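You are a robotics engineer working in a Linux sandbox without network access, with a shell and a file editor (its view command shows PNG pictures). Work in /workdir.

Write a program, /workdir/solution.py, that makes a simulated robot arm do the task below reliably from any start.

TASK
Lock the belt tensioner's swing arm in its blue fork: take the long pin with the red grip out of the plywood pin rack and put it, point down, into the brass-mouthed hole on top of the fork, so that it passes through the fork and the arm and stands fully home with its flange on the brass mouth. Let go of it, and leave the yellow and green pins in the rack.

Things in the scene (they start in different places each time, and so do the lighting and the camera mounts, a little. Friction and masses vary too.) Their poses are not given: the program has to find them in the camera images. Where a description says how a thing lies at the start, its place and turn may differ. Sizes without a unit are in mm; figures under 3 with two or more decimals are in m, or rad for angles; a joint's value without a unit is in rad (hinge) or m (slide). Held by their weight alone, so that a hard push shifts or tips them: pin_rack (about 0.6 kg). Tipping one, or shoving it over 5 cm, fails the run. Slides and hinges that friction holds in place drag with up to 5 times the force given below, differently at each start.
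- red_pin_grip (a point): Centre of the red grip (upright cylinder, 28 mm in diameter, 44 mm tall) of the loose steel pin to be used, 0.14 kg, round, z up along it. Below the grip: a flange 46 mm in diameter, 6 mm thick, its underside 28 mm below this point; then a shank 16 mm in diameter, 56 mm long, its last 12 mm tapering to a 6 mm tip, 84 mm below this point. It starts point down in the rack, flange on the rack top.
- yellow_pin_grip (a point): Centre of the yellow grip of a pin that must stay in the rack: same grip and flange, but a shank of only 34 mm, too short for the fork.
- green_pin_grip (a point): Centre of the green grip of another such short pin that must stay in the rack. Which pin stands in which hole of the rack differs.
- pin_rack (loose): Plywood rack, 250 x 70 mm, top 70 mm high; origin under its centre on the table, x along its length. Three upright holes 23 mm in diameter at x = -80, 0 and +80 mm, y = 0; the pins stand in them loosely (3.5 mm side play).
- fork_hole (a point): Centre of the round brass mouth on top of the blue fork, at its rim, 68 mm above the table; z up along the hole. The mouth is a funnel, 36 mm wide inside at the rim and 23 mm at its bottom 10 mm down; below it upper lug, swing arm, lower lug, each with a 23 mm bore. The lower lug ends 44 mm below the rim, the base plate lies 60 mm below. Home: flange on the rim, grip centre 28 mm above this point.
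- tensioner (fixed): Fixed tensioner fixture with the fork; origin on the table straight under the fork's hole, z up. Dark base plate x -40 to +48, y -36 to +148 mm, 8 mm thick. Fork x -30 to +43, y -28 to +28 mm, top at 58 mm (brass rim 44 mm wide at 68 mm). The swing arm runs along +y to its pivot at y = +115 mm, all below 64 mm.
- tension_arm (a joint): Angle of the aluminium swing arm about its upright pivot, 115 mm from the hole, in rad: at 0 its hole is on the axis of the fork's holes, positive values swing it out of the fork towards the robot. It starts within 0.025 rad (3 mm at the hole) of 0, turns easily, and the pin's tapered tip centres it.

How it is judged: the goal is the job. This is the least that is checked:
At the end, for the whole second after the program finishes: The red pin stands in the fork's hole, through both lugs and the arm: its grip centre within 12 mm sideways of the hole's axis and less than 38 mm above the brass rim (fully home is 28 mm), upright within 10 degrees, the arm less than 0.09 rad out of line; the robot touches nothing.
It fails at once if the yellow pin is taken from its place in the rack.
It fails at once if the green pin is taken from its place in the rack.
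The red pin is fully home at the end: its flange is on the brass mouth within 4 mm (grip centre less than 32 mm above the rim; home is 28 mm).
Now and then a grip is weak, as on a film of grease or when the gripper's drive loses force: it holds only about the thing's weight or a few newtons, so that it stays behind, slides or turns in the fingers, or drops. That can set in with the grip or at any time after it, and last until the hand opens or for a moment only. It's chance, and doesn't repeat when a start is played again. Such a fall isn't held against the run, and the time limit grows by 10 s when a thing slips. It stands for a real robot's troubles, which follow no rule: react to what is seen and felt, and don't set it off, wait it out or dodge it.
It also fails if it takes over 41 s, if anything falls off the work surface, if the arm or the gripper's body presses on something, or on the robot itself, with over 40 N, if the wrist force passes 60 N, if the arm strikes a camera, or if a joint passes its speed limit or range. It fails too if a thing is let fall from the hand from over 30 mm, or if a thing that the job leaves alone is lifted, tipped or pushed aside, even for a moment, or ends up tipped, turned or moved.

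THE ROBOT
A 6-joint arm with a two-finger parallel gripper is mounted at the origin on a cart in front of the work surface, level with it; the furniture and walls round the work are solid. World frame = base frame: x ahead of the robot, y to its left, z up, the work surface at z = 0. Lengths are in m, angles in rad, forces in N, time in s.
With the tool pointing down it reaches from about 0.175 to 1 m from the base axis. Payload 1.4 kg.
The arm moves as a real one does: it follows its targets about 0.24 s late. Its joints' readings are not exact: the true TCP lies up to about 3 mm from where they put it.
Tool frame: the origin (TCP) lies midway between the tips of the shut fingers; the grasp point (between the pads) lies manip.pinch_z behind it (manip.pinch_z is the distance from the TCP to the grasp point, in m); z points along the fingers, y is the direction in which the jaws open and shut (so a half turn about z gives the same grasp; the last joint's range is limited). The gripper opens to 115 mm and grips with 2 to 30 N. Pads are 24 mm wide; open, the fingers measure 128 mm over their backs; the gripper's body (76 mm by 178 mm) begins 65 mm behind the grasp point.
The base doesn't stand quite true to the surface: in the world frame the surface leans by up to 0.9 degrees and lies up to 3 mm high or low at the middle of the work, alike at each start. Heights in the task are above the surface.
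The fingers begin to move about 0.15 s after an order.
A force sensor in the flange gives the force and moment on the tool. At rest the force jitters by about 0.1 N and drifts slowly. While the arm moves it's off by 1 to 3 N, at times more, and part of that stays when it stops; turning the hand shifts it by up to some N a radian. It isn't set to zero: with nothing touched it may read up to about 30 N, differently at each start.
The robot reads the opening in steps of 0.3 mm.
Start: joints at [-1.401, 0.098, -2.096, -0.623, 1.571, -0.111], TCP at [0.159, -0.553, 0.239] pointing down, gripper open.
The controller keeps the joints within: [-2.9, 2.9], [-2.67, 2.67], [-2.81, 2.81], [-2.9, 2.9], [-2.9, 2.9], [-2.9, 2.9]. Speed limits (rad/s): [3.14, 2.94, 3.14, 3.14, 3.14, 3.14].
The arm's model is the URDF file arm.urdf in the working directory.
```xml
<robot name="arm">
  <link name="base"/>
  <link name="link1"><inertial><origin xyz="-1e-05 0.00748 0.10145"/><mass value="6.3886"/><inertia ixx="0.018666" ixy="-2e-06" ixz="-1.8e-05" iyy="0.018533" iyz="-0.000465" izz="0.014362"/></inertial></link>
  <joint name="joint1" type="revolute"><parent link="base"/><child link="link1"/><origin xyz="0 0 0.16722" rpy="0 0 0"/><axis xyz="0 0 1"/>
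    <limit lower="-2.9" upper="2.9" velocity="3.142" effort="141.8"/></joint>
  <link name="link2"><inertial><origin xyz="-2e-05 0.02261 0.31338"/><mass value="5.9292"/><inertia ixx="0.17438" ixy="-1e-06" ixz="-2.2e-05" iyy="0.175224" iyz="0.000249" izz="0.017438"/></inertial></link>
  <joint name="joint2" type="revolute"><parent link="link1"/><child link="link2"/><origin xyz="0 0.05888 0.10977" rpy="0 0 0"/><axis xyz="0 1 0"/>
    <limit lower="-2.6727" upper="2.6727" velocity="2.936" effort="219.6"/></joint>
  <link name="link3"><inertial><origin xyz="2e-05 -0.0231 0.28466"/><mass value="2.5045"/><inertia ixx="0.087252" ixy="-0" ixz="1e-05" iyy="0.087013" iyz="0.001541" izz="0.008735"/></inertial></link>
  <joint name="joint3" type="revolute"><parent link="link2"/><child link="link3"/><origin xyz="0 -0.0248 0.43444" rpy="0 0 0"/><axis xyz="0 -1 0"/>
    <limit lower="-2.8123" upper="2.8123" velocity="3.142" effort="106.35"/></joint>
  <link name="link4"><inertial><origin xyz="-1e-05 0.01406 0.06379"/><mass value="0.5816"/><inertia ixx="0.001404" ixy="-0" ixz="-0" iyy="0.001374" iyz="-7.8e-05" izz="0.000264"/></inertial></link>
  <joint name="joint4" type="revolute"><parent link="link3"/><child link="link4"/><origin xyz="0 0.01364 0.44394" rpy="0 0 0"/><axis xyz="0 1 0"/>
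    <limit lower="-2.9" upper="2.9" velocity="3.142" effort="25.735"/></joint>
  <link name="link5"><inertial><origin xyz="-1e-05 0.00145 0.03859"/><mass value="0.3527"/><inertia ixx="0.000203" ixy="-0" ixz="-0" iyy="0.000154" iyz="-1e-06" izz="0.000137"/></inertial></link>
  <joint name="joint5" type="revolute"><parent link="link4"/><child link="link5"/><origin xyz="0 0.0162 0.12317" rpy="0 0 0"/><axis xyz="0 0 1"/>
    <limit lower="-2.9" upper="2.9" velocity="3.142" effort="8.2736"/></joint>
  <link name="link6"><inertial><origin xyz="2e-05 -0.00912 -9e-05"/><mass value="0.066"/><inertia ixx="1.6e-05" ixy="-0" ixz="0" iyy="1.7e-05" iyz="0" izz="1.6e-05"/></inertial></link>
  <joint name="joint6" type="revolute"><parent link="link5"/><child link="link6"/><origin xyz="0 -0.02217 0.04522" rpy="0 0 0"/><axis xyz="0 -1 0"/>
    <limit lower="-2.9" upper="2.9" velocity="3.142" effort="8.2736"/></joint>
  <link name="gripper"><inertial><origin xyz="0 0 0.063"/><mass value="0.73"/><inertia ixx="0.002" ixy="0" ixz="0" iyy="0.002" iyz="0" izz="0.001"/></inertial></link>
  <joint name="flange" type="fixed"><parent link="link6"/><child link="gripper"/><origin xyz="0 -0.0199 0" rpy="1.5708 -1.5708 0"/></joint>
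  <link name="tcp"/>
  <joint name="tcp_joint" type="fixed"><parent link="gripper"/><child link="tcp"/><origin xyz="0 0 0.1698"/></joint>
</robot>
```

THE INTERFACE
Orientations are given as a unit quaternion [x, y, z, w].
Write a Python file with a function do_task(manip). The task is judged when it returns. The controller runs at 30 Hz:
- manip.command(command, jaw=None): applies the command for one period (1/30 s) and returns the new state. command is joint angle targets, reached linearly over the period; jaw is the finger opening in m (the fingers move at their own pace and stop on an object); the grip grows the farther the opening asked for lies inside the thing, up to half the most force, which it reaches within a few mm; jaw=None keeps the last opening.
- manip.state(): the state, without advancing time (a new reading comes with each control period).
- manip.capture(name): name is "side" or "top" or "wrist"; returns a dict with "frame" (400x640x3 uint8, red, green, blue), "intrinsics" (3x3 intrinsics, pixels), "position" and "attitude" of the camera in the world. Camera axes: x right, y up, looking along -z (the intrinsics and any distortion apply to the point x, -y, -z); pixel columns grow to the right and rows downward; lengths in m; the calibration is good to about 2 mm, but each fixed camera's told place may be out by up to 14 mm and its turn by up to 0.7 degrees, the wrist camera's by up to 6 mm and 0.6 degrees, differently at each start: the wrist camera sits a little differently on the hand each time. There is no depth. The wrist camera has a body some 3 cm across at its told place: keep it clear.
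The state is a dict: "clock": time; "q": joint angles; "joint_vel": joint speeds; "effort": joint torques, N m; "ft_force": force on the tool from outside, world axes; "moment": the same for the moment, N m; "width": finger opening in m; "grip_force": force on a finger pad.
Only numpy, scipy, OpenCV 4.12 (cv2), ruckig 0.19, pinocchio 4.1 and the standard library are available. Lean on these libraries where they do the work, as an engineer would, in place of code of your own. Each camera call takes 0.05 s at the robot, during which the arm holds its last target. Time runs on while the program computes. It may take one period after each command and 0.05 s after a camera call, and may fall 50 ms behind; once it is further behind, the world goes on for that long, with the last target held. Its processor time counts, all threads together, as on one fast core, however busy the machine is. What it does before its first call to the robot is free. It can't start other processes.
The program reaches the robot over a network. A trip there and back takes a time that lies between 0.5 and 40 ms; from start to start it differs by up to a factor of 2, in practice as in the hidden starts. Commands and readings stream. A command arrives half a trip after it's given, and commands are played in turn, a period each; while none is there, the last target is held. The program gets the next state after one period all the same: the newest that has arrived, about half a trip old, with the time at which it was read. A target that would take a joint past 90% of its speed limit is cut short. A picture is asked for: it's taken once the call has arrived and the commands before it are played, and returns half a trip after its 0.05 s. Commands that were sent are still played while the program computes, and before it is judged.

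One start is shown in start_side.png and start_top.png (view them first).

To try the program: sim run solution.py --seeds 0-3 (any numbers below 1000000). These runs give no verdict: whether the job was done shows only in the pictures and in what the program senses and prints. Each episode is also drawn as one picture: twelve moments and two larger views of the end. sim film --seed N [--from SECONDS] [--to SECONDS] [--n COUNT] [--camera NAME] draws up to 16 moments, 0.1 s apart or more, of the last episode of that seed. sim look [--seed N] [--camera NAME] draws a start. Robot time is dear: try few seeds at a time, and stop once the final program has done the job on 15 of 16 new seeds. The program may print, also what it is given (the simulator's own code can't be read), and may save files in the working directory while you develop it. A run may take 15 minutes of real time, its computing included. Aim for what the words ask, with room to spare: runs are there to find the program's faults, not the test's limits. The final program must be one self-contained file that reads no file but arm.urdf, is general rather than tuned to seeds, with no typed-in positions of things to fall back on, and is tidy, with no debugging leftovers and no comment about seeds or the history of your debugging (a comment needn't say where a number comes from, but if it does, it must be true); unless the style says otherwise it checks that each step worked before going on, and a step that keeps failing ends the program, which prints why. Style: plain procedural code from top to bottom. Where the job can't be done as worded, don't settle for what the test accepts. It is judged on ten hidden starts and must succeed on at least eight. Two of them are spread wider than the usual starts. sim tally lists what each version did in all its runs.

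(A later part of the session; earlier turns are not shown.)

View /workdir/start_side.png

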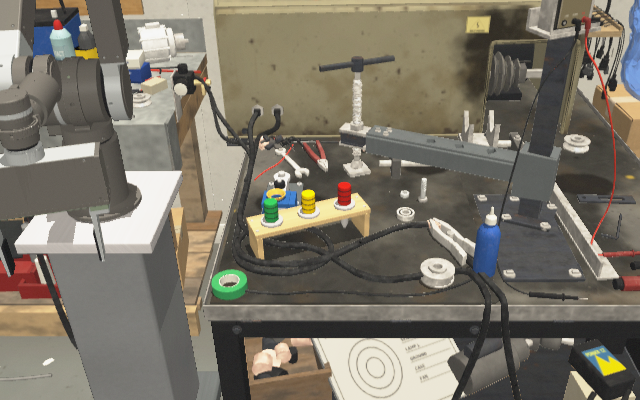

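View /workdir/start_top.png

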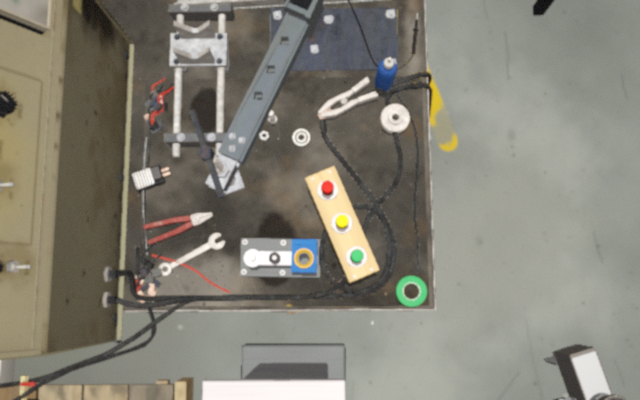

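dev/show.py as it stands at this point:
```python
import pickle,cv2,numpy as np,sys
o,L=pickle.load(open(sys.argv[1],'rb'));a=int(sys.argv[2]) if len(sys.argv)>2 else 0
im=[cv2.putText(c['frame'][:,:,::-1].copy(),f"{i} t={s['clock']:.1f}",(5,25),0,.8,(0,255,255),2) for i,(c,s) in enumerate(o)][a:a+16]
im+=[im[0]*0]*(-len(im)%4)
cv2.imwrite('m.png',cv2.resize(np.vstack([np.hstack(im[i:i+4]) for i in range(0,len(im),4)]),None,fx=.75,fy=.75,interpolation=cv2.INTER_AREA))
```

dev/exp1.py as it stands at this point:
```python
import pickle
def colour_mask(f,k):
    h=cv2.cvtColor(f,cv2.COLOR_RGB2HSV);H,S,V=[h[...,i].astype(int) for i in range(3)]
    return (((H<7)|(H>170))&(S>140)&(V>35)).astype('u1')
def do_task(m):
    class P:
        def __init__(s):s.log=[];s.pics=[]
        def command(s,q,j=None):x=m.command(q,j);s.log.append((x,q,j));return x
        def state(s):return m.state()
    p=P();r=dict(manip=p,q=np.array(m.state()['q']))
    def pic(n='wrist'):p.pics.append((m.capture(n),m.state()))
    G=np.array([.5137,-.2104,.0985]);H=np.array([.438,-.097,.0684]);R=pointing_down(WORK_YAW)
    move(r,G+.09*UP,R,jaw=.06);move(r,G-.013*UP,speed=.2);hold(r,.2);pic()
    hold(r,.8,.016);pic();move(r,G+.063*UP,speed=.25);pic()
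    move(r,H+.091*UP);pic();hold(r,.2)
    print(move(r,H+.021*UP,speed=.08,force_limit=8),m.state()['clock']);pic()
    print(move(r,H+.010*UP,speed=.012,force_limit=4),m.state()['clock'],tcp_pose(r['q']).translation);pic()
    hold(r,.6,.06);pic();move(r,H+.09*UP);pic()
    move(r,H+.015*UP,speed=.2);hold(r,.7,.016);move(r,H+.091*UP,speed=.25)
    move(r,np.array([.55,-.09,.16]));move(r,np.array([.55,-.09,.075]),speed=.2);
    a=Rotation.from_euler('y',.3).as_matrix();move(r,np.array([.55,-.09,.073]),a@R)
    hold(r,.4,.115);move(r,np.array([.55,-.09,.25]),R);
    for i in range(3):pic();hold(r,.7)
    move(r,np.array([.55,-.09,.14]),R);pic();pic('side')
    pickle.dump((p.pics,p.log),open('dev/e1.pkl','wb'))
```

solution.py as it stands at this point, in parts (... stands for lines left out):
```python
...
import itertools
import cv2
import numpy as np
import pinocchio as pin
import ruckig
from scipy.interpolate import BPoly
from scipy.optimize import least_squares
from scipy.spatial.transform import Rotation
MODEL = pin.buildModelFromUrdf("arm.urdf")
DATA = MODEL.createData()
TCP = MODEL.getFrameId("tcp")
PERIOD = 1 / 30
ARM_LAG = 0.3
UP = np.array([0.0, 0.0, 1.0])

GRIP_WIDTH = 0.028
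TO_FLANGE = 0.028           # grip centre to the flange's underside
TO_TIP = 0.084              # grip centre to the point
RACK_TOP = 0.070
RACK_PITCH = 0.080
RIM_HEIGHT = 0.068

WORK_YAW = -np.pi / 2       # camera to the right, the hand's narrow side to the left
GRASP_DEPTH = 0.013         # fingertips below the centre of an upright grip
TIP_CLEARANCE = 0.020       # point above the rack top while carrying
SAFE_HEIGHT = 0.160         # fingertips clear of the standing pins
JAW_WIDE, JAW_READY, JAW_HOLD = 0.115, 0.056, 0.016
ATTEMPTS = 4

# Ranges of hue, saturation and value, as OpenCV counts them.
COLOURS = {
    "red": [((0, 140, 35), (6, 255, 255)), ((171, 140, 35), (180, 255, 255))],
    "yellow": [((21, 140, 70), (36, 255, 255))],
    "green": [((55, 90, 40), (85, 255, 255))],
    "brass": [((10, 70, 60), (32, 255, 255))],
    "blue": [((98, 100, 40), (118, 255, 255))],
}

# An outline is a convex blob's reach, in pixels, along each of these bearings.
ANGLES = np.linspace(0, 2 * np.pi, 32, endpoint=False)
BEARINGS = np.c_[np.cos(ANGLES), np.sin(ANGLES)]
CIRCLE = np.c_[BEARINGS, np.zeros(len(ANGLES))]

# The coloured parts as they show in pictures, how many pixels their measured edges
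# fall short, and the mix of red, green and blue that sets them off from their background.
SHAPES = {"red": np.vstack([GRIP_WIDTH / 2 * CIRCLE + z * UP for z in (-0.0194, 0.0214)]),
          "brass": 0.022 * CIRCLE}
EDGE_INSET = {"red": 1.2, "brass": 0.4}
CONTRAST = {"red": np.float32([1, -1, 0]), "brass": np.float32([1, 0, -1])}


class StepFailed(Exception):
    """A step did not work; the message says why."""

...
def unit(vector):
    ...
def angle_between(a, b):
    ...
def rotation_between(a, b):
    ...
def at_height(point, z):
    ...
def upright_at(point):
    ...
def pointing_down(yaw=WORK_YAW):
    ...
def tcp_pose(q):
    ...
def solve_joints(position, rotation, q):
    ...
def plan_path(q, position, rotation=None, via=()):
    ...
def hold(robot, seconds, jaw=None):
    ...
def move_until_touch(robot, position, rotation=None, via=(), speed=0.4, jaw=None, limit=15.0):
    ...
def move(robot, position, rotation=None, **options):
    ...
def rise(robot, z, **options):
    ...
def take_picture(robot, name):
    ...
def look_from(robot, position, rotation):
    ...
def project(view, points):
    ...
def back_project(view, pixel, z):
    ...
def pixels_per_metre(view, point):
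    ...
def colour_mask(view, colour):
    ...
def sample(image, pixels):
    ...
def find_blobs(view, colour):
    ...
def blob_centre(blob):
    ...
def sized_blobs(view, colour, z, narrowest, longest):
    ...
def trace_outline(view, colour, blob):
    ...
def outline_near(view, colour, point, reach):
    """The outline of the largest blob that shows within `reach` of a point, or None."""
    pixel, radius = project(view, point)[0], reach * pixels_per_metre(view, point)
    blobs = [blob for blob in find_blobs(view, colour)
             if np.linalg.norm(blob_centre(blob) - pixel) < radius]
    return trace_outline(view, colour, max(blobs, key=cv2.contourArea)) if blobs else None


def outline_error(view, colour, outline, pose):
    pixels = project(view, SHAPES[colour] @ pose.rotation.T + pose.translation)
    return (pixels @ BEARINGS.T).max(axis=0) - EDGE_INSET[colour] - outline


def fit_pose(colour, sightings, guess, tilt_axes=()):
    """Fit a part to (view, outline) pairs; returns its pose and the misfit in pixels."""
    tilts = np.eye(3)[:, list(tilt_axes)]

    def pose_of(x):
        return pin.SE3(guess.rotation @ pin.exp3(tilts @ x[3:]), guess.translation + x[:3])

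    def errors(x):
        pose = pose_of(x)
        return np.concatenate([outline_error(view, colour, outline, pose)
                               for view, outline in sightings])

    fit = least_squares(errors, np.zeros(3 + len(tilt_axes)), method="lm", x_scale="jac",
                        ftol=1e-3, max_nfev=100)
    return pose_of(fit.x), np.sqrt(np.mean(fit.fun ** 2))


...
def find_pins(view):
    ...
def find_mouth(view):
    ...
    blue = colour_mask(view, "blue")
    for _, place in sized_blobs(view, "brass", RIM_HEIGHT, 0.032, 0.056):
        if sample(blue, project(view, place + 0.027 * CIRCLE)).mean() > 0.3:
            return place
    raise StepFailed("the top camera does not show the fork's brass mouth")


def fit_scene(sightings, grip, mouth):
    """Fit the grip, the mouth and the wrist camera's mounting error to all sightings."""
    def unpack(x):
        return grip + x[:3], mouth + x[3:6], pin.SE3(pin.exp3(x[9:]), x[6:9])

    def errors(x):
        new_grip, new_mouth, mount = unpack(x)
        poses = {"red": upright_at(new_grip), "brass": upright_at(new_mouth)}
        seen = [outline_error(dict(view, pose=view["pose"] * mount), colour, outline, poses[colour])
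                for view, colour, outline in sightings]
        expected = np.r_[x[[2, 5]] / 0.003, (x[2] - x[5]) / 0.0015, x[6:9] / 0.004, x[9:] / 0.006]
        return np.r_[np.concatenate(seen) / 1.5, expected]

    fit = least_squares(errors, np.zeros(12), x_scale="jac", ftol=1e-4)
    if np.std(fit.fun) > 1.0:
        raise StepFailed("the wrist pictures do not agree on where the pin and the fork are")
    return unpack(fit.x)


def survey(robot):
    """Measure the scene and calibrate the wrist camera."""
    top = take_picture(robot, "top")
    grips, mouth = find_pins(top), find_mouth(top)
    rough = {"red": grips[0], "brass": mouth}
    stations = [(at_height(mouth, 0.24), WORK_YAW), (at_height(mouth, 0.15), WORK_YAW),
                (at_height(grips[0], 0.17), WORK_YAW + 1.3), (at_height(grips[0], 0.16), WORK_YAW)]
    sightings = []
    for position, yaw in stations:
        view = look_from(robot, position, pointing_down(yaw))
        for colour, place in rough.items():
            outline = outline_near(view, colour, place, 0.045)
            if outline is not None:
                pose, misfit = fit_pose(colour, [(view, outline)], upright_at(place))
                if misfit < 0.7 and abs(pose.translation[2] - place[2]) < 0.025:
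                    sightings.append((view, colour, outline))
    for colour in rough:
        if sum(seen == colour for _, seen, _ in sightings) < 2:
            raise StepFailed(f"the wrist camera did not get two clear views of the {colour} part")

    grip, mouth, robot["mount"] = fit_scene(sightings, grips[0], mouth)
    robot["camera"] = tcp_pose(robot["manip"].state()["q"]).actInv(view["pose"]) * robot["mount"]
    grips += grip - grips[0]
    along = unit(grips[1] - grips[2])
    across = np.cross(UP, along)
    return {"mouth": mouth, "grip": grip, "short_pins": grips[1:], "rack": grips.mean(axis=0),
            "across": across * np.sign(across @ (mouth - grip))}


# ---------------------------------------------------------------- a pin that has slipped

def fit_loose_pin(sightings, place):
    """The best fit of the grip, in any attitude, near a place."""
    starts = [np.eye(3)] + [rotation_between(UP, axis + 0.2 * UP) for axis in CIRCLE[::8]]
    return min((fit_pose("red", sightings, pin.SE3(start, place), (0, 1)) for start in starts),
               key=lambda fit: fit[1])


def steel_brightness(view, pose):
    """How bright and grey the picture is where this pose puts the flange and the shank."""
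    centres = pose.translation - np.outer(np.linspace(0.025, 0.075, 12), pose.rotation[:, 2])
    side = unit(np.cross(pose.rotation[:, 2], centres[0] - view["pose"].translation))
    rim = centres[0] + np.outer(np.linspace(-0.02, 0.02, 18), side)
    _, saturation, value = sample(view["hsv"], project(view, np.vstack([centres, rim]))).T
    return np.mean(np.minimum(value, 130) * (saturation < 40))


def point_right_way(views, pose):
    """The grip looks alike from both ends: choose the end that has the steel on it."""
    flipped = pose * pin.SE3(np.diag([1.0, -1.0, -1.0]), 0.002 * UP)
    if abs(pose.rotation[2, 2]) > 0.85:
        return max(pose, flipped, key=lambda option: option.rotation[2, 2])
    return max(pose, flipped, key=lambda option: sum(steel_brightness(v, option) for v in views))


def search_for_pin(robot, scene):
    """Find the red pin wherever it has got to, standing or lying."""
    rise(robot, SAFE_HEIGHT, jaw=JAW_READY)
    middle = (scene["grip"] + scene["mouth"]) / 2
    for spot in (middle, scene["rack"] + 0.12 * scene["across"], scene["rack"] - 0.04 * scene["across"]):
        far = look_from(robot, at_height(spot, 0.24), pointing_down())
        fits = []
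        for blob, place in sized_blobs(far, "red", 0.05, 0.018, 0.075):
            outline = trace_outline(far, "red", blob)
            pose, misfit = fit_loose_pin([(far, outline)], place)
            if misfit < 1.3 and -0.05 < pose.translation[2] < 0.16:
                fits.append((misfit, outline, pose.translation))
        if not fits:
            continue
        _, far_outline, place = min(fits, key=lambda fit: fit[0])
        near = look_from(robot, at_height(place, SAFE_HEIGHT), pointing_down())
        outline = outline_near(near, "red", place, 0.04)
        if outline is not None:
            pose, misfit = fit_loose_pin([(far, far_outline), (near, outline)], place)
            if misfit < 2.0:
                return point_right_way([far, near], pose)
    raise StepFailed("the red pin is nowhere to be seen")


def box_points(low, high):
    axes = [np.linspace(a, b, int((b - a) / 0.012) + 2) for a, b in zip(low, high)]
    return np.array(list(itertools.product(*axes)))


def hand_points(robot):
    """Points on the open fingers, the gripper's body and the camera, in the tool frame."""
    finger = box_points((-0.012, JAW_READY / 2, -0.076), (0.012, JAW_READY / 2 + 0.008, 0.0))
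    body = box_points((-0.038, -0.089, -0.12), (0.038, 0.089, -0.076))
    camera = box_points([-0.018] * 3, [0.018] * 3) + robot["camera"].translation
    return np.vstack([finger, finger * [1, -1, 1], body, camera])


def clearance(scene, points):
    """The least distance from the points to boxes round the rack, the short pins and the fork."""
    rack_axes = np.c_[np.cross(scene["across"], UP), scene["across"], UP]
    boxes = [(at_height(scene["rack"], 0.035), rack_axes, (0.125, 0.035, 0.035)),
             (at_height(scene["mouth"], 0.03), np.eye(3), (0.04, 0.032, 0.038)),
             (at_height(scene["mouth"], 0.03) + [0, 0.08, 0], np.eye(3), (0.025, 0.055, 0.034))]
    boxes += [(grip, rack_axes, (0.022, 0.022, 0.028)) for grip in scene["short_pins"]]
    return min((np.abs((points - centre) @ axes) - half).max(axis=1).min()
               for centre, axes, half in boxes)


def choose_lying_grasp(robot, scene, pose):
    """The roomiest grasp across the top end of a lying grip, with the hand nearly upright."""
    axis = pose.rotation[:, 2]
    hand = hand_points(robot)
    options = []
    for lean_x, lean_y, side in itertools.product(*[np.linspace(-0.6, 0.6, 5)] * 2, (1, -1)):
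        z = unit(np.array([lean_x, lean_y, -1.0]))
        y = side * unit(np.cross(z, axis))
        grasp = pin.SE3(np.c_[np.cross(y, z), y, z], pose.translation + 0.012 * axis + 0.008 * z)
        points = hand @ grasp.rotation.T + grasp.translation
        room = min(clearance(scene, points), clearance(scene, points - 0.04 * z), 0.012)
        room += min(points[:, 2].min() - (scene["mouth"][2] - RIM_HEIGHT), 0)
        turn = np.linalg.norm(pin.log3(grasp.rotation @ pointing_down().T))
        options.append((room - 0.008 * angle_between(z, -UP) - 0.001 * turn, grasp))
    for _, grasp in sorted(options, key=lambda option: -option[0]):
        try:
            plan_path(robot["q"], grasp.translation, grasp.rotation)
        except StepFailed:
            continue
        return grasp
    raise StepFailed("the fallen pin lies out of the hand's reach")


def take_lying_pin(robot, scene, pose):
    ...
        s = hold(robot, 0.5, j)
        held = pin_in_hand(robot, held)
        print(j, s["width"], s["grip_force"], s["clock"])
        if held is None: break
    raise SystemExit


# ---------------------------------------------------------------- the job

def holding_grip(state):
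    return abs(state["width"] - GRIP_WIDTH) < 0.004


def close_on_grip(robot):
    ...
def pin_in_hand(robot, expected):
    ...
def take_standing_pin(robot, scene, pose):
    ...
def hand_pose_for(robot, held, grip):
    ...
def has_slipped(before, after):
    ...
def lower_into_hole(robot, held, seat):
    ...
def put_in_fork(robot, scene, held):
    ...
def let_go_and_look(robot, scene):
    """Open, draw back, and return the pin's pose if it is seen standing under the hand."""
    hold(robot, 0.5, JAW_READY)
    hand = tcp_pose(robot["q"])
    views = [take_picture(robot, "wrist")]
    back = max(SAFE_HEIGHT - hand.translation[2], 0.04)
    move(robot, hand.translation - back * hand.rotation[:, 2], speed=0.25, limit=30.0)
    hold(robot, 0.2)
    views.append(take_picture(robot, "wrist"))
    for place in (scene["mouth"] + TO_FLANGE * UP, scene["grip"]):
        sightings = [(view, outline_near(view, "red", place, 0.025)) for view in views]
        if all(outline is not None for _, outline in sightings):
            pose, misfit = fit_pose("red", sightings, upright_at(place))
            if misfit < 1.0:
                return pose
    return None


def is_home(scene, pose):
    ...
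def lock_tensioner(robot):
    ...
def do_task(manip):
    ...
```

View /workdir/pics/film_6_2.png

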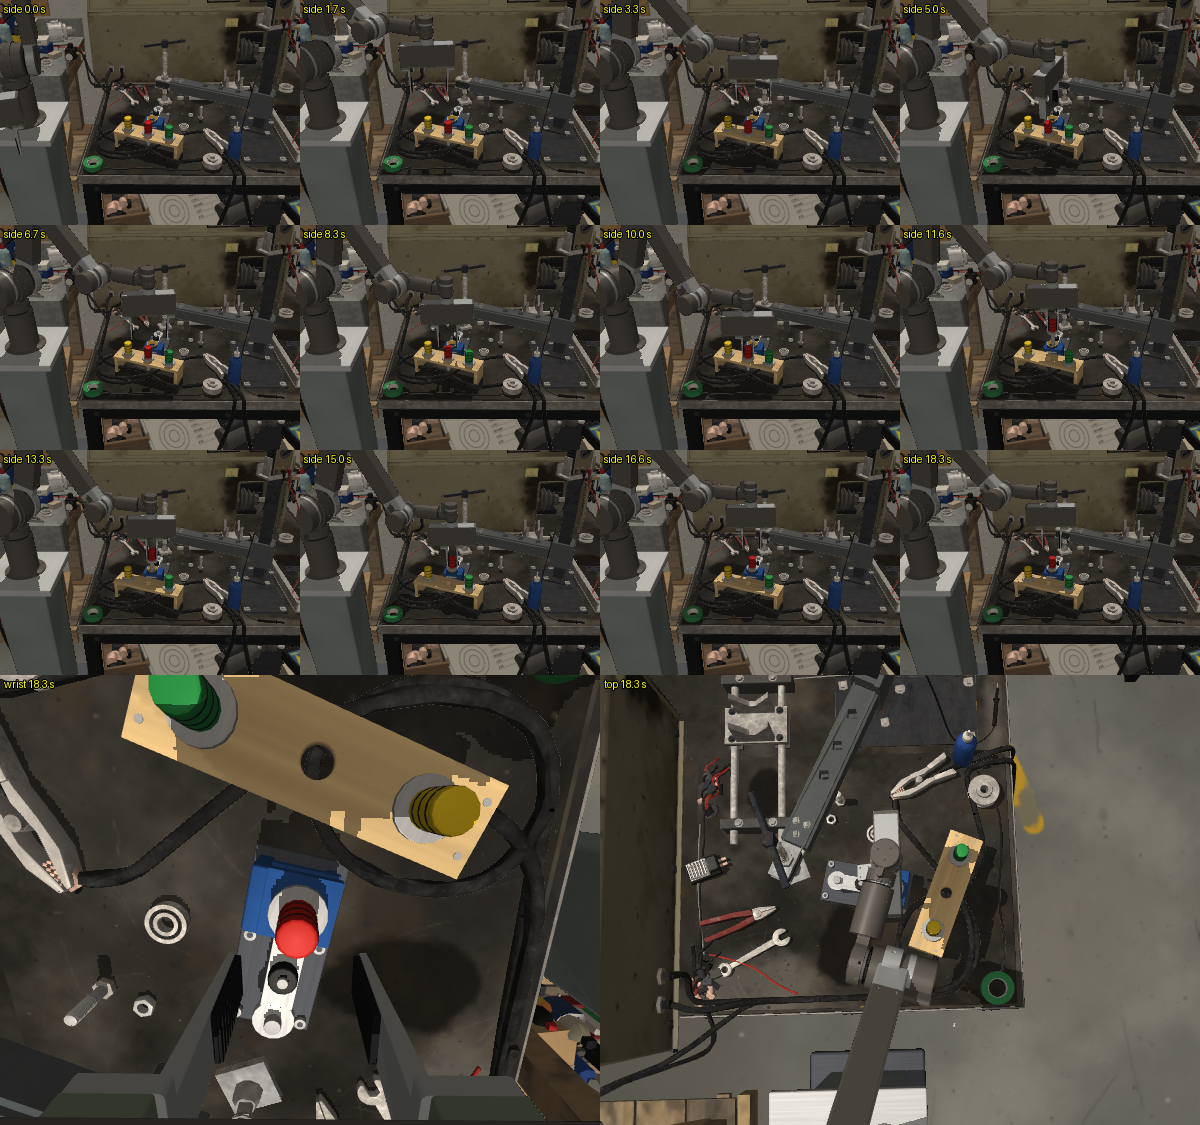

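```bash
cd /workdir; cat > dev/drop.py <<'E'
def FAULT(s,j):
    if _S.get('put_in_fork')==1 and _S['stage'] in('put_in_fork','move_until_touch') and 'let_go_and_look' not in _S:
        t=s['clock']-_S['t_put_in_fork']
        if T0<t<T0+.3:return .034
        if t>=T0+.3:return .016
    return j
E
(cat solution.py dev/wrap.py dev/drop.py; echo T0=.3) > probe.py && sim run probe.py --seeds 1
```

```text
seed 1: ran (30.53 s, 0.26 s of it while the program computed)
  peaks (forces smoothed over 0.04 s; joint_speed as a share of its limit): {'wrist_N': 16.88, 'joint_speed': 0.58}
  printed:
    7.0 fit_scene: [ 0.5653 -0.2451  0.0988] | [ 0.4668 -0.1194  0.0686] | [ 2.9  3.2 -1.6] ax [-0.002 -0.001  1.   ] 
    10.8 pin_in_hand: [  1.3  -0.2 -13.9] ax [ 0.026  0.    -1.   ] 
    10.8 take_standing_pin: [  1.3  -0.2 -13.9] ax [ 0.026  0.    -1.   ] 
    12.3 pin_in_hand: None 
    12.3 put_in_fork: None 
    13.9 let_go_and_look: None 
    15.1 fit_loose_pin: [ 535.9 -110.    64.6] ax [-0.034 -0.575  0.818] | 0.6901018530890478 
    16.3 fit_loose_pin: [539.3 -93.4  30.3] ax [ 0.037 -0.664  0.746] | 1.1768862361527361 
    16.3 search_for_pin: [539.4 -94.8  31.8] ax [-0.037  0.664 -0.746] 
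    The pin is not home: its grip is at [ 0.539 -0.095  0.032].
    16.4 choose_lying_grasp: [535.  -84.8  16.2] ax [-0.498  0.249 -0.83 ] 
    lying grasp   R =
    -0.611021 -0.615124 -0.498273
     -0.78045  0.573436  0.249136
     0.132478  0.541105 -0.830455
      p =   0.534972 -0.0847887  0.0161826
       R =
      0.999226  0.0124823 -0.0372982
     0.0341259  -0.746621   0.664373
    -0.0195547  -0.665132   -0.74647
      p =   0.539405 -0.0947543  0.0317839
    
    20.3 move_until_touch: True [538.7 -86.6  20.9]
    20.9 take_lying_pin: None 
    22.9 let_go_and_look: None 
    25.1 fit_loose_pin: [518.  -99.   70.3] ax [ 0.106 -0.568  0.816] | 1.0114673911437861 
    26.3 fit_loose_pin: [519.4 -82.9  41. ] ax [ 0.167 -0.62   0.766] | 1.3875295944297175 
    26.3 search_for_pin: [519.7 -84.2  42.5] ax [-0.167  0.62  -0.766] 
    The pin is not home: its grip is at [ 0.52  -0.084  0.042].
    26.4 choose_lying_grasp: [514.1 -73.1  27.2] ax [-0.457  0.457 -0.762] 
    lying grasp   R =
    -0.807028 -0.373367 -0.457496
    -0.573674  0.679409  0.457496
     0.140013  0.631665 -0.762493
      p =   0.514053 -0.0730706  0.0271897
       R =
      0.984101  0.0598658  -0.167215
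      0.152227  -0.769318   0.620465
    -0.0914967  -0.636055    -0.7662
      p =    0.51972 -0.0841761   0.042484
    
    29.2 move_until_touch: True [528.8 -87.5  51.5]
    Stopped: the hand ran into something on its way to [ 0.523 -0.082  0.042].
    dev/r_35343.pkl
seed 1 drawn, picture: /workdir/pics/film_7_1.png
1 run
```

```bash
cd /workdir; python dev/show.py dev/r_35343.pkl 5
```

View /workdir/m.png

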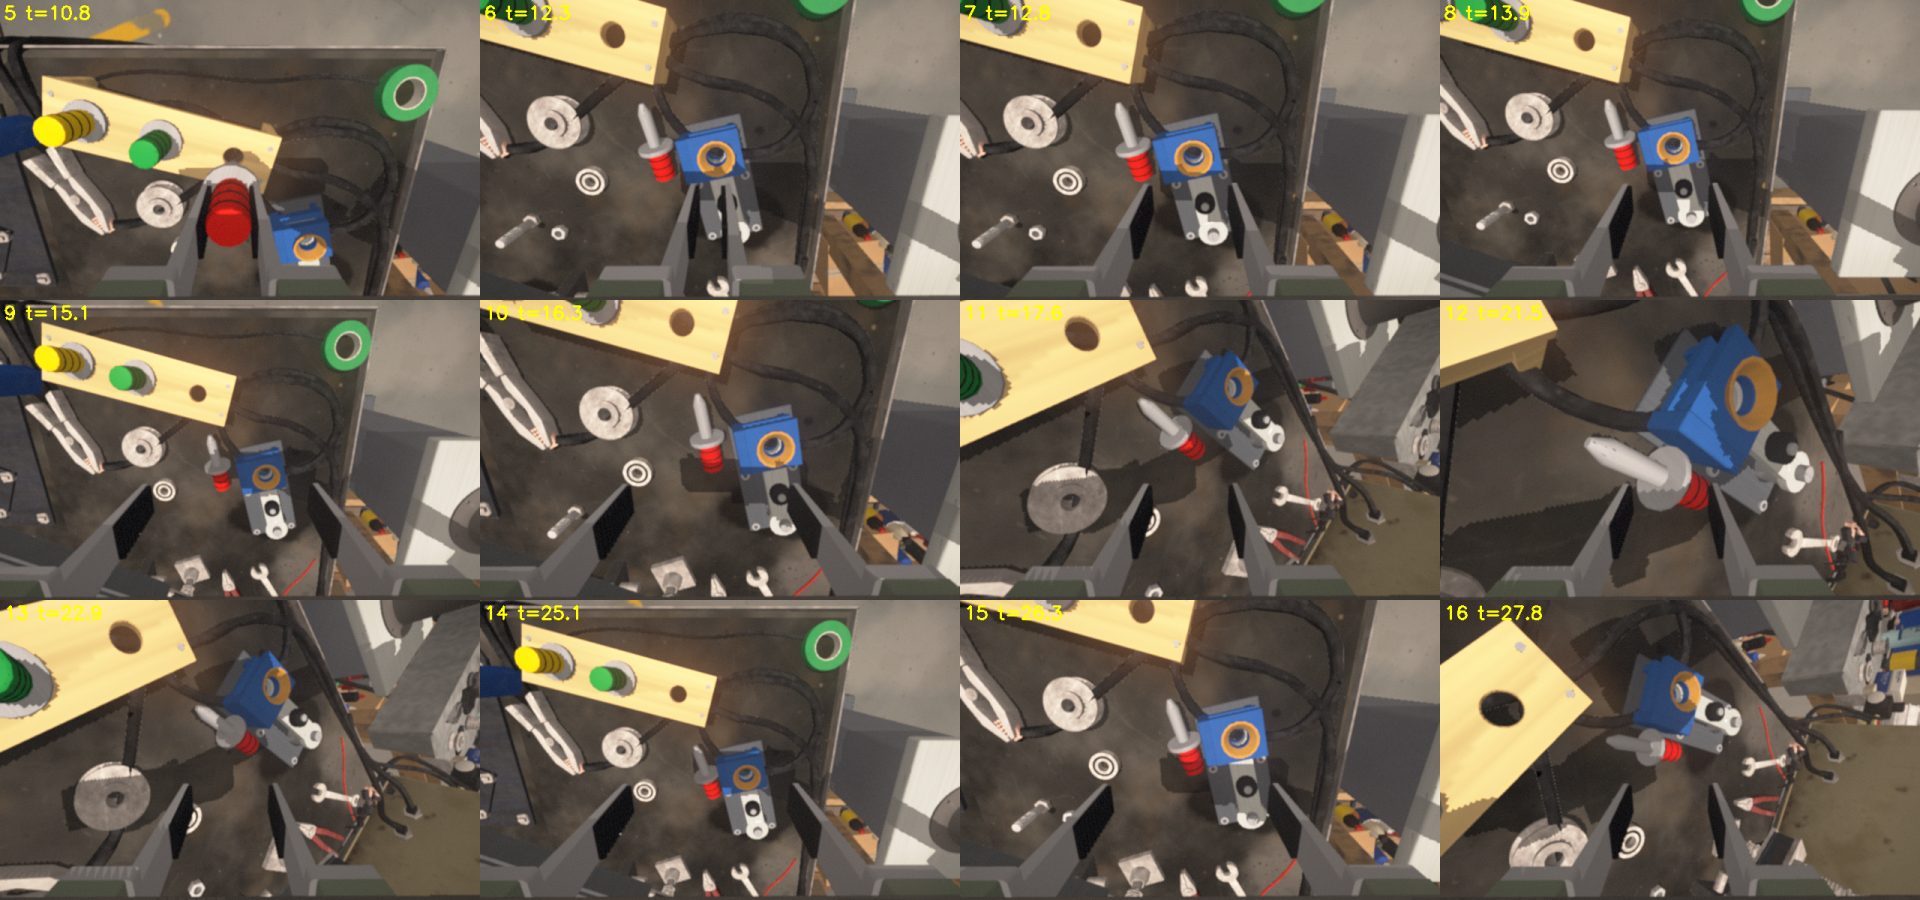

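```bash
cd /workdir; python - <<'E'
s=open('solution.py').read()
old=s[s.index("# The coloured parts as they show"):s.index("EDGE_INSET =")]
s=s.replace(old,'''# Where the red shows along the pin, how many pixels measured edges fall short, and the
# mix of red, green and blue that sets each part off from its background.
RED_BOTTOM, RED_TOP = -0.0194, 0.0214
''')
s=s.replace("RACK_TOP = 0.070","FLANGE_RADIUS = 0.023\nRIM_RADIUS = 0.022\nRACK_TOP = 0.070")
s=s.replace('''def outline_error(view, colour, outline, pose):
    pixels = project(view, SHAPES[colour] @ pose.rotation.T + pose.translation)
''','''def visible_grip(eye):
    """The ends of the part of the grip that the flange does not hide from `eye` (pin frame)."""
    ring = GRIP_WIDTH / 2 * BEARINGS
    bottom = np.full(len(ring), RED_BOTTOM)
    if eye[2] < RED_BOTTOM:
        # Each line of sight that grazes the flange's edge, at share t of its way to the eye.
        sight = eye[:2] - ring
        a, b = (sight ** 2).sum(axis=1), (sight * ring).sum(axis=1)
        t = (np.sqrt(b ** 2 + a * (FLANGE_RADIUS ** 2 - GRIP_WIDTH ** 2 / 4)) - b) / a
        bottom += (RED_BOTTOM - eye[2]) * t / np.maximum(1 - t, 1e-3)
    return np.r_[np.c_[ring, np.minimum(bottom, RED_TOP)], np.c_[ring, np.full(len(ring), RED_TOP)]]


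def outline_error(view, colour, outline, pose):
    eye = pose.actInv(view["pose"].translation)
    points = visible_grip(eye) if colour == "red" else RIM_RADIUS * CIRCLE
    pixels = project(view, points @ pose.rotation.T + pose.translation)
''')
open('solution.py','w').write(s)
E
cp dev/r_35343.pkl dev/drop1.pkl
cat > dev/fit6.py <<'E'
import sys,pickle,time;sys.path.insert(0,'.')
from solution import *
np.set_printoptions(precision=2,suppress=True,linewidth=160)
def go(file,mount,sets,P):
  o,L=pickle.load(open(file,'rb'))
  class M:
    def capture(s,n):return s.c
  m=M();r=dict(manip=m,mount=mount)
  def V(i):m.c=o[i][0];return take_picture(r,'wrist')
  for S in sets:
    si=[(V(i),outline_near(V(i),'red',P,.04)) for i in S];print(S)
    t=time.time()
    F=[fit_pose('red',si,pin.SE3(R,P),(0,1)) for R in [np.eye(3)]+[rotation_between(UP,a-0.2*UP) for a in CIRCLE[::8]]];print(time.time()-t)
    for p,e in sorted(F,key=lambda f:f[1])[:4]:print('   ',p.translation*1e3,p.rotation[:,2],round(e,2),[round(steel_brightness(v,p)) for v,_ in si])
go('dev/drop1.pkl',pin.SE3(pin.exp3(np.array([.001,-.002,0])),np.array([2.9,3.2,-1.6])*1e-3),[[9],[9,10],[7,9,10],[9,10,11],[14],[14,15],[14,15,16]],np.array([.535,-.09,.03]))
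go('dev/e1.pkl',pin.SE3(pin.exp3(np.radians([-.1,-.42,-.17])),np.array([-3.5,4.9,-1.9])*1e-3),[[10],[10,11]],np.array([.59,-.095,.03]))
E
python dev/fit6.py
```

```text
[9]
0.046286582946777344
    [540.54 -99.07  23.23] [-0.12  0.99 -0.12] 0.49 [112]
    [ 535.83 -110.08   64.62] [-0.03 -0.57  0.82] 0.69 [0]
    [ 520.91 -149.01  136.97] [ 0.48  0.48 -0.74] 0.82 [6]
    [ 543.88 -116.95   83.07] [-0.61  0.13 -0.78] 0.96 [0]
[9, 10]
0.057684898376464844
    [541.43 -97.25  20.18] [-0.19  0.97 -0.12] 0.33 [122, 130]
    [539.23 -84.72  19.42] [ 0.18 -0.67 -0.72] 1.5 [0, 0]
    [539.79 -97.56  32.8 ] [-0.12 -0.06  0.99] 1.56 [34, 17]
    [ 531.23 -100.12   40.53] [ 0.82  0.3  -0.48] 1.81 [12, 68]
[7, 9, 10]
0.0810234546661377
    [541.43 -97.23  20.11] [-0.2   0.97 -0.12] 0.35 [130, 122, 130]
    [538.74 -86.8   21.84] [ 0.3  -0.68 -0.66] 1.73 [26, 2, 2]
    [540.27 -93.19  20.51] [-0.19  0.06  0.98] 2.18 [22, 44, 35]
    [546.19 -88.57  17.65] [-0.79 -0.04 -0.62] 2.56 [4, 0, 0]
[9, 10, 11]
0.0767362117767334
    [541.43 -98.13  21.54] [-0.19  0.97 -0.14] 0.38 [122, 130, 128]
    [539.37 -84.55  24.05] [ 0.06 -0.57 -0.82] 2.46 [0, 0, 2]
    [545.65 -86.04  14.18] [-0.9   0.05 -0.43] 2.54 [0, 0, 0]
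    [539.29 -90.9   20.01] [ 0.24 -0.23  0.94] 2.54 [16, 9, 22]
[14]
0.04540657997131348
    [522.75 -78.83  18.53] [-0.39  0.92 -0.05] 1.04 [116]
    [ 509.91 -107.11   76.5 ] [ 0.69  0.55 -0.47] 1.11 [27]
    [ 519.63 -102.82   74.06] [-0.15 -0.38  0.91] 1.11 [0]
    [517.36 -68.9   23.87] [ 0.37 -0.49 -0.79] 1.13 [18]
[14, 15]
0.06099867820739746
    [523.15 -84.2   27.25] [-0.39  0.92 -0.12] 1.01 [112, 126]
    [517.63 -75.33  33.58] [ 0.42 -0.54 -0.73] 1.41 [33, 42]
    [520.94 -87.26  44.74] [-0.2  -0.14  0.97] 1.67 [33, 14]
    [512.66 -90.42  48.53] [ 0.77  0.48 -0.41] 1.73 [11, 24]
[14, 15, 16]
0.1043708324432373
    [523.16 -81.36  19.74] [-0.33  0.94 -0.11] 1.05 [115, 130, 117]
    [519.99 -78.65  31.  ] [ 0.23 -0.6   0.76] 1.6 [0, 2, 4]
    [528.63 -78.53  35.78] [-0.75  0.01 -0.66] 2.37 [0, 0, 0]
    [514.41 -84.67  31.6 ] [ 0.64  0.67 -0.38] 3.03 [0, 0, 0]
[10]
0.03338217735290527
    [ 584.51 -100.39   36.84] [ 0.98 -0.03 -0.18] 0.32 [125]
    [591.75 -94.96   9.8 ] [-1.    0.05  0.08] 0.47 [88]
    [ 583.02 -107.83   71.16] [ 0.29 -0.22  0.93] 1.05 [40]
    [ 573.89 -140.28  169.77] [ 0.09  0.71 -0.7 ] 1.33 [45]
[10, 11]
0.09442305564880371
    [586.83 -97.38  20.7 ] [ 1.   -0.06 -0.08] 0.56 [125, 119]
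    [586.86 -97.34  20.53] [ 1.   -0.06 -0.08] 0.56 [125, 119]
    [591.43 -94.95  10.58] [-1.    0.06  0.06] 0.61 [88, 84]
    [ 585.65 -112.16   50.06] [ 0.02  0.96 -0.27] 3.26 [53, 30]
```

```bash
cd /workdir; python - <<'E'
s=open('solution.py').read()
a=s.index("def fit_loose_pin");b=s.index("def steel_brightness");s=s[:a]+s[b:]
a=s.index("def point_right_way");b=s.index("def search_for_pin")
s=s[:a]+'''def fit_loose_pin(sightings, place):
    """Fit the pin in any attitude near a place; the steel must show where the fit puts it."""
    starts = [np.eye(3)] + [rotation_between(UP, axis - 0.15 * UP) for axis in CIRCLE[::6]]
    fits = [fit_pose("red", sightings, pin.SE3(start, place), (0, 1)) for start in starts]
    return min(fits, key=lambda fit: fit[1] - np.mean([steel_brightness(view, fit[0])
                                                       for view, _ in sightings]) / 200)


'''+s[b:]
s=s.replace("return point_right_way([far, near], pose)","return pose")
s=s.replace("JAW_WIDE, JAW_READY, JAW_HOLD = 0.115, 0.056, 0.016","JAW_WIDE, JAW_READY, JAW_HOLD = 0.115, 0.046, 0.016")
s=s.replace('''def fit_scene(''','''def find_fork_axes(view, mouth):
    """The fork's axes, from the sides of its blue block; x is the one nearest the world's x."""
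    pixel = project(view, mouth)[0]
    block = min(find_blobs(view, "blue"), key=lambda blob: np.linalg.norm(blob_centre(blob) - pixel))
    corners = [back_project(view, corner, mouth[2]) for corner in cv2.boxPoints(cv2.minAreaRect(block))]
    side = max(np.roll(corners, 1, axis=0) - corners, key=lambda side: unit(side)[0])
    return pin.exp3(np.arctan2(side[1], side[0]) * UP)


def fit_scene(''')
s=s.replace('''    rough = {"red"''','''    fork_axes = find_fork_axes(top, mouth)
    rough = {"red"''')
s=s.replace('''"across": across * np.sign(across @ (mouth - grip))}''','''"across": across * np.sign(across @ (mouth - grip)), "fork_axes": fork_axes}''')
a=s.index('             (at_height(scene["mouth"], 0.03), np.eye');b=s.index('    boxes += [(grip')
s=s[:a]+'''             (foot + fork_axes @ (0.0065, 0.0, 0.03), fork_axes, (0.0365, 0.028, 0.03)),
             (foot + fork_axes @ (0.0, 0.08, 0.03), fork_axes, (0.02, 0.055, 0.034)),
             (foot + fork_axes @ (0.004, 0.056, 0.0), fork_axes, (0.044, 0.092, 0.008))]
'''+s[b:]
s=s.replace('''    boxes = [(at_height''','''    foot, fork_axes = scene["mouth"] - RIM_HEIGHT * UP, scene["fork_axes"]
    boxes = [(at_height''')
open('solution.py','w').write(s)
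E
(cat solution.py dev/wrap.py dev/drop.py; echo T0=.3) > probe.py && sim run probe.py --seeds 1; python dev/show.py dev/r_35343.pkl 10
```

View /workdir/m.png

```text
seed 1: stopped at 18.25 s: the force at the wrist passed 60 N (18.25 s, 0.16 s of it while the program computed)
  peaks (forces smoothed over 0.04 s; joint_speed as a share of its limit): {'wrist_N': 76.14, 'joint_speed': 0.58}
  printed:
    7.0 fit_scene: [ 0.5653 -0.2451  0.0988] | [ 0.4668 -0.1194  0.0686] | [ 2.9  3.2 -1.6] ax [-0.002 -0.001  1.   ] 
    10.8 pin_in_hand: [  1.2  -0.3 -13.7] ax [ 0.025  0.    -1.   ] 
    10.8 take_standing_pin: [  1.2  -0.3 -13.7] ax [ 0.025  0.    -1.   ] 
    12.3 pin_in_hand: None 
    12.3 put_in_fork: None 
    13.9 let_go_and_look: None 
    15.1 fit_loose_pin: [ 532.2 -100.3   20.7] ax [-0.244  0.964 -0.11 ] | 0.30236994200599676 
    16.4 fit_loose_pin: [532.6 -99.2  18.4] ax [-0.254  0.961 -0.109] | 0.36547109991661575 
    16.4 search_for_pin: [532.6 -99.2  18.4] ax [-0.254  0.961 -0.109] 
    The pin is not home: its grip is at [ 0.533 -0.099  0.018].
    16.4 choose_lying_grasp: [529.5 -87.6   9.1] ax [ 0.  0. -1.] 
    lying grasp   R =
     0.255992 -0.966679         0
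    -0.966679 -0.255992         0
            0        -0        -1
      p =   0.529541 -0.0876293 0.00911086
       R =
     0.613451  0.747613 -0.254465
     0.247576  0.123917  0.960911
     0.749922 -0.652472 -0.109074
      p =   0.532595 -0.0991602  0.0184198
    
    dev/r_35343.pkl
seed 1 drawn, picture: /workdir/pics/film_8_1.png
1 run
```

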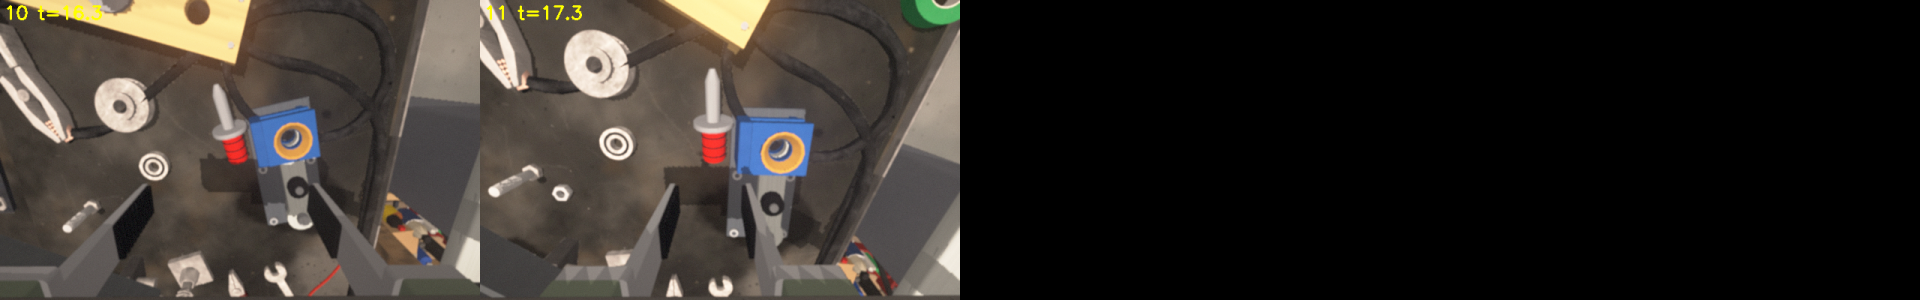

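```bash
cd /workdir; python - <<'E'
import pickle,sys
from solution import *
np.set_printoptions(precision=1,suppress=True,linewidth=160)
o,L=pickle.load(open('dev/r_35343.pkl','rb'))
print(np.array([(x['clock'],tcp_pose(q).translation[2]*1e3,*tcp_pose(x['q']).translation*1e3,*x['ft_force'],*x['moment']*10,x['width']*1e3) for x,q,j in L])[-9:])
o,L=pickle.load(open('dev/e1.pkl','rb'));o1=pickle.load(open('dev/p1.pkl','rb'))[2]
mount=pin.SE3(pin.exp3(np.radians([-.1,-.42,-.17])),np.array([-3.5,4.9,-1.9])*1e-3)
c,s=o[7];P=pin.SE3(Rotation.from_quat(c['attitude']).as_matrix(),c['position'])*mount
v=dict(pose=tcp_pose(s['q']).actInv(P),intrinsics=c['intrinsics']);im=cv2.resize(cv2.convertScaleAbs(c['frame'][...,::-1],alpha=1.6),None,fx=4,fy=4,interpolation=cv2.INTER_CUBIC)
for z in np.arange(0,.081,.01):
  for t in (0,.0065,.013,.02,.03):
    for sg in(1,-1):
      u=project(v,np.array([.012,sg*(.03+t),-z]))[0];cv2.circle(im,tuple(int(a) for a in u*4+1.5),3,(0,255,0),-1)
c,s=o[12];a=cv2.resize(c['frame'][70:170,220:330,::-1],None,fx=7,fy=7,interpolation=cv2.INTER_CUBIC)
cv2.imwrite('m.png',np.hstack([im[900:1600,600:1900],a]))
E
```

View /workdir/m.png

```text
[[ 18.   63.1 529.8 -87.7  98.1   1.9  -7.8  -3.8   0.2  -0.    0.2  45.9]
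 [ 18.   58.1 529.7 -87.7  93.2   1.3  -8.2  -3.2   0.2  -0.1   0.2  45.9]
 [ 18.   53.1 529.6 -87.6  88.3   1.5  -7.4  -3.6   0.3  -0.2   0.3  45.9]
 [ 18.1  48.3 529.5 -87.6  83.4   2.   -7.4  -2.8   0.2  -0.1   0.3  45.9]
 [ 18.1  43.8 529.5 -87.6  78.5   2.4  -8.3  -3.4   0.1  -0.2   0.3  45.9]
 [ 18.1  39.8 529.5 -87.6  73.6   1.4  -7.6  -3.5   0.3  -0.1   0.3  45.9]
 [ 18.2  36.4 529.5 -87.6  68.7   0.8  -8.3  -3.2   0.1  -0.1   0.3  45.9]
 [ 18.2  33.7 529.4 -87.6  63.7   2.1  -8.4  -2.9   0.1  -0.1   0.3  45.9]
 [ 18.2  31.7 530.6 -87.6  60.4 -43.4  17.9 116.9  44.1 114.6 -10.3  48.2]]
```

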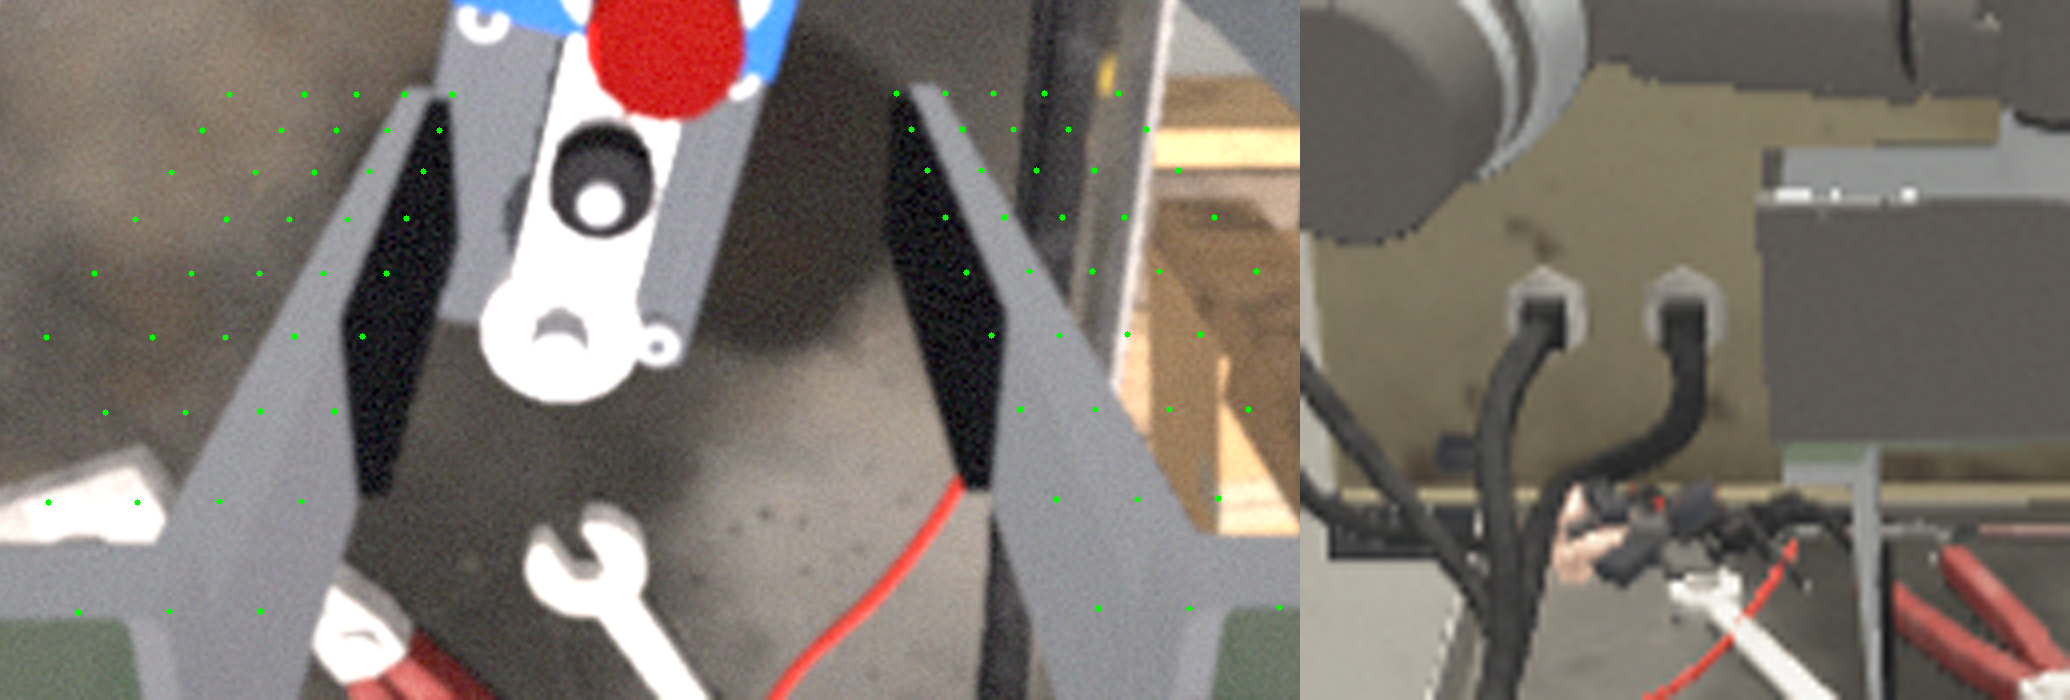

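```bash
cd /workdir; python - <<'E'
s=open('solution.py').read()
a=s.index("def hand_points");b=s.index("def clearance")
s=s[:a]+'''def hand_points(robot, opening):
    """Points on the tapered fingers, the gripper's body and the camera, in the tool frame."""
    finger = box_points((-0.012, opening / 2, -0.066), (0.012, opening / 2 + 0.006, 0.0))
    finger[:, 1] -= 0.1 * finger[:, 2]
    carriage = box_points((-0.016, opening / 2, -0.076), (0.016, opening / 2 + 0.04, -0.066))
    side = np.vstack([finger, carriage])
    body = box_points((-0.038, -0.089, -0.088), (0.038, 0.089, -0.076))
    camera = box_points([-0.018] * 3, [0.018] * 3) + robot["camera"].translation
    return np.vstack([side, side * [1, -1, 1], body, camera])


'''+s[b:]
a=s.index("def choose_lying_grasp");b=s.index("# ---------------------------------------------------------------- the job")
s=s[:a]+'''def choose_lying_grasp(robot, scene, pose, station, opening):
    """The roomiest grasp across a lying pin, `station` along it; None if there is no room."""
    axis = pose.rotation[:, 2]
    hand = hand_points(robot, opening)
    options = []
    for lean_x, lean_y, side in itertools.product(*[np.linspace(-0.6, 0.6, 7)] * 2, (1, -1)):
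        z = unit(np.array([lean_x, lean_y, -1.0]))
        y = side * unit(np.cross(z, axis))
        grasp = pin.SE3(np.c_[np.cross(y, z), y, z], pose.translation + station * axis + 0.007 * z)
        points = hand @ grasp.rotation.T + grasp.translation
        room = clearance(scene, np.vstack([points, points - 0.03 * z]))
        turn = np.linalg.norm(pin.log3(grasp.rotation @ pointing_down().T))
        if room > 0.002 and points[:, 2].min() > scene["mouth"][2] - RIM_HEIGHT + 0.001:
            options.append((min(room, 0.01) - 0.008 * angle_between(z, -UP) - 0.001 * turn, grasp))
    for _, grasp in sorted(options, key=lambda option: -option[0]):
        try:
            plan_path(robot["q"], grasp.translation, grasp.rotation)
            return grasp
        except StepFailed:
            continue
    return None


def take_lying_pin(robot, scene, pose):
    """Pick up a fallen pin and let it swing point down; returns its pose in the hand or None."""
    grasp = choose_lying_grasp(robot, scene, pose, 0.013, 0.036)
    approach = grasp.rotation[:, 2]
    above = grasp.translation - approach * (grasp.translation[2] - 0.13) / approach[2]
    move(robot, above, grasp.rotation, jaw=0.036)
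    move(robot, grasp.translation - 0.07 * approach, speed=0.15, limit=8.0)
    move_until_touch(robot, grasp.translation, speed=0.035, limit=5.0)
    if not close_on_grip(robot):
        return None
    take_picture(robot, "wrist")
    move(robot, above, speed=0.15)
    held = pin_in_hand(robot, grasp.actInv(pose))
    for j in np.arange(0.024, 0.0291, 0.0003):
        s = hold(robot, 0.5, j)
        held = pin_in_hand(robot, held)
        print(j, s["width"], s["grip_force"], s["clock"])
        if held is None: break
    raise SystemExit


'''+s[b:]
open('solution.py','w').write(s)
E
(cat solution.py dev/wrap.py dev/drop.py; echo T0=.3) > probe.py && sim run probe.py --seeds 5
```

```text
seed 5: ran (8.14 s)
  peaks (forces smoothed over 0.04 s; joint_speed as a share of its limit): {'wrist_N': 0.98, 'joint_speed': 0.58}
  printed:
    Stopped: the wrist camera did not get two clear views of the red part.
    dev/r_33442.pkl
seed 5 drawn, picture: /workdir/pics/film_9_5.png
1 run
```

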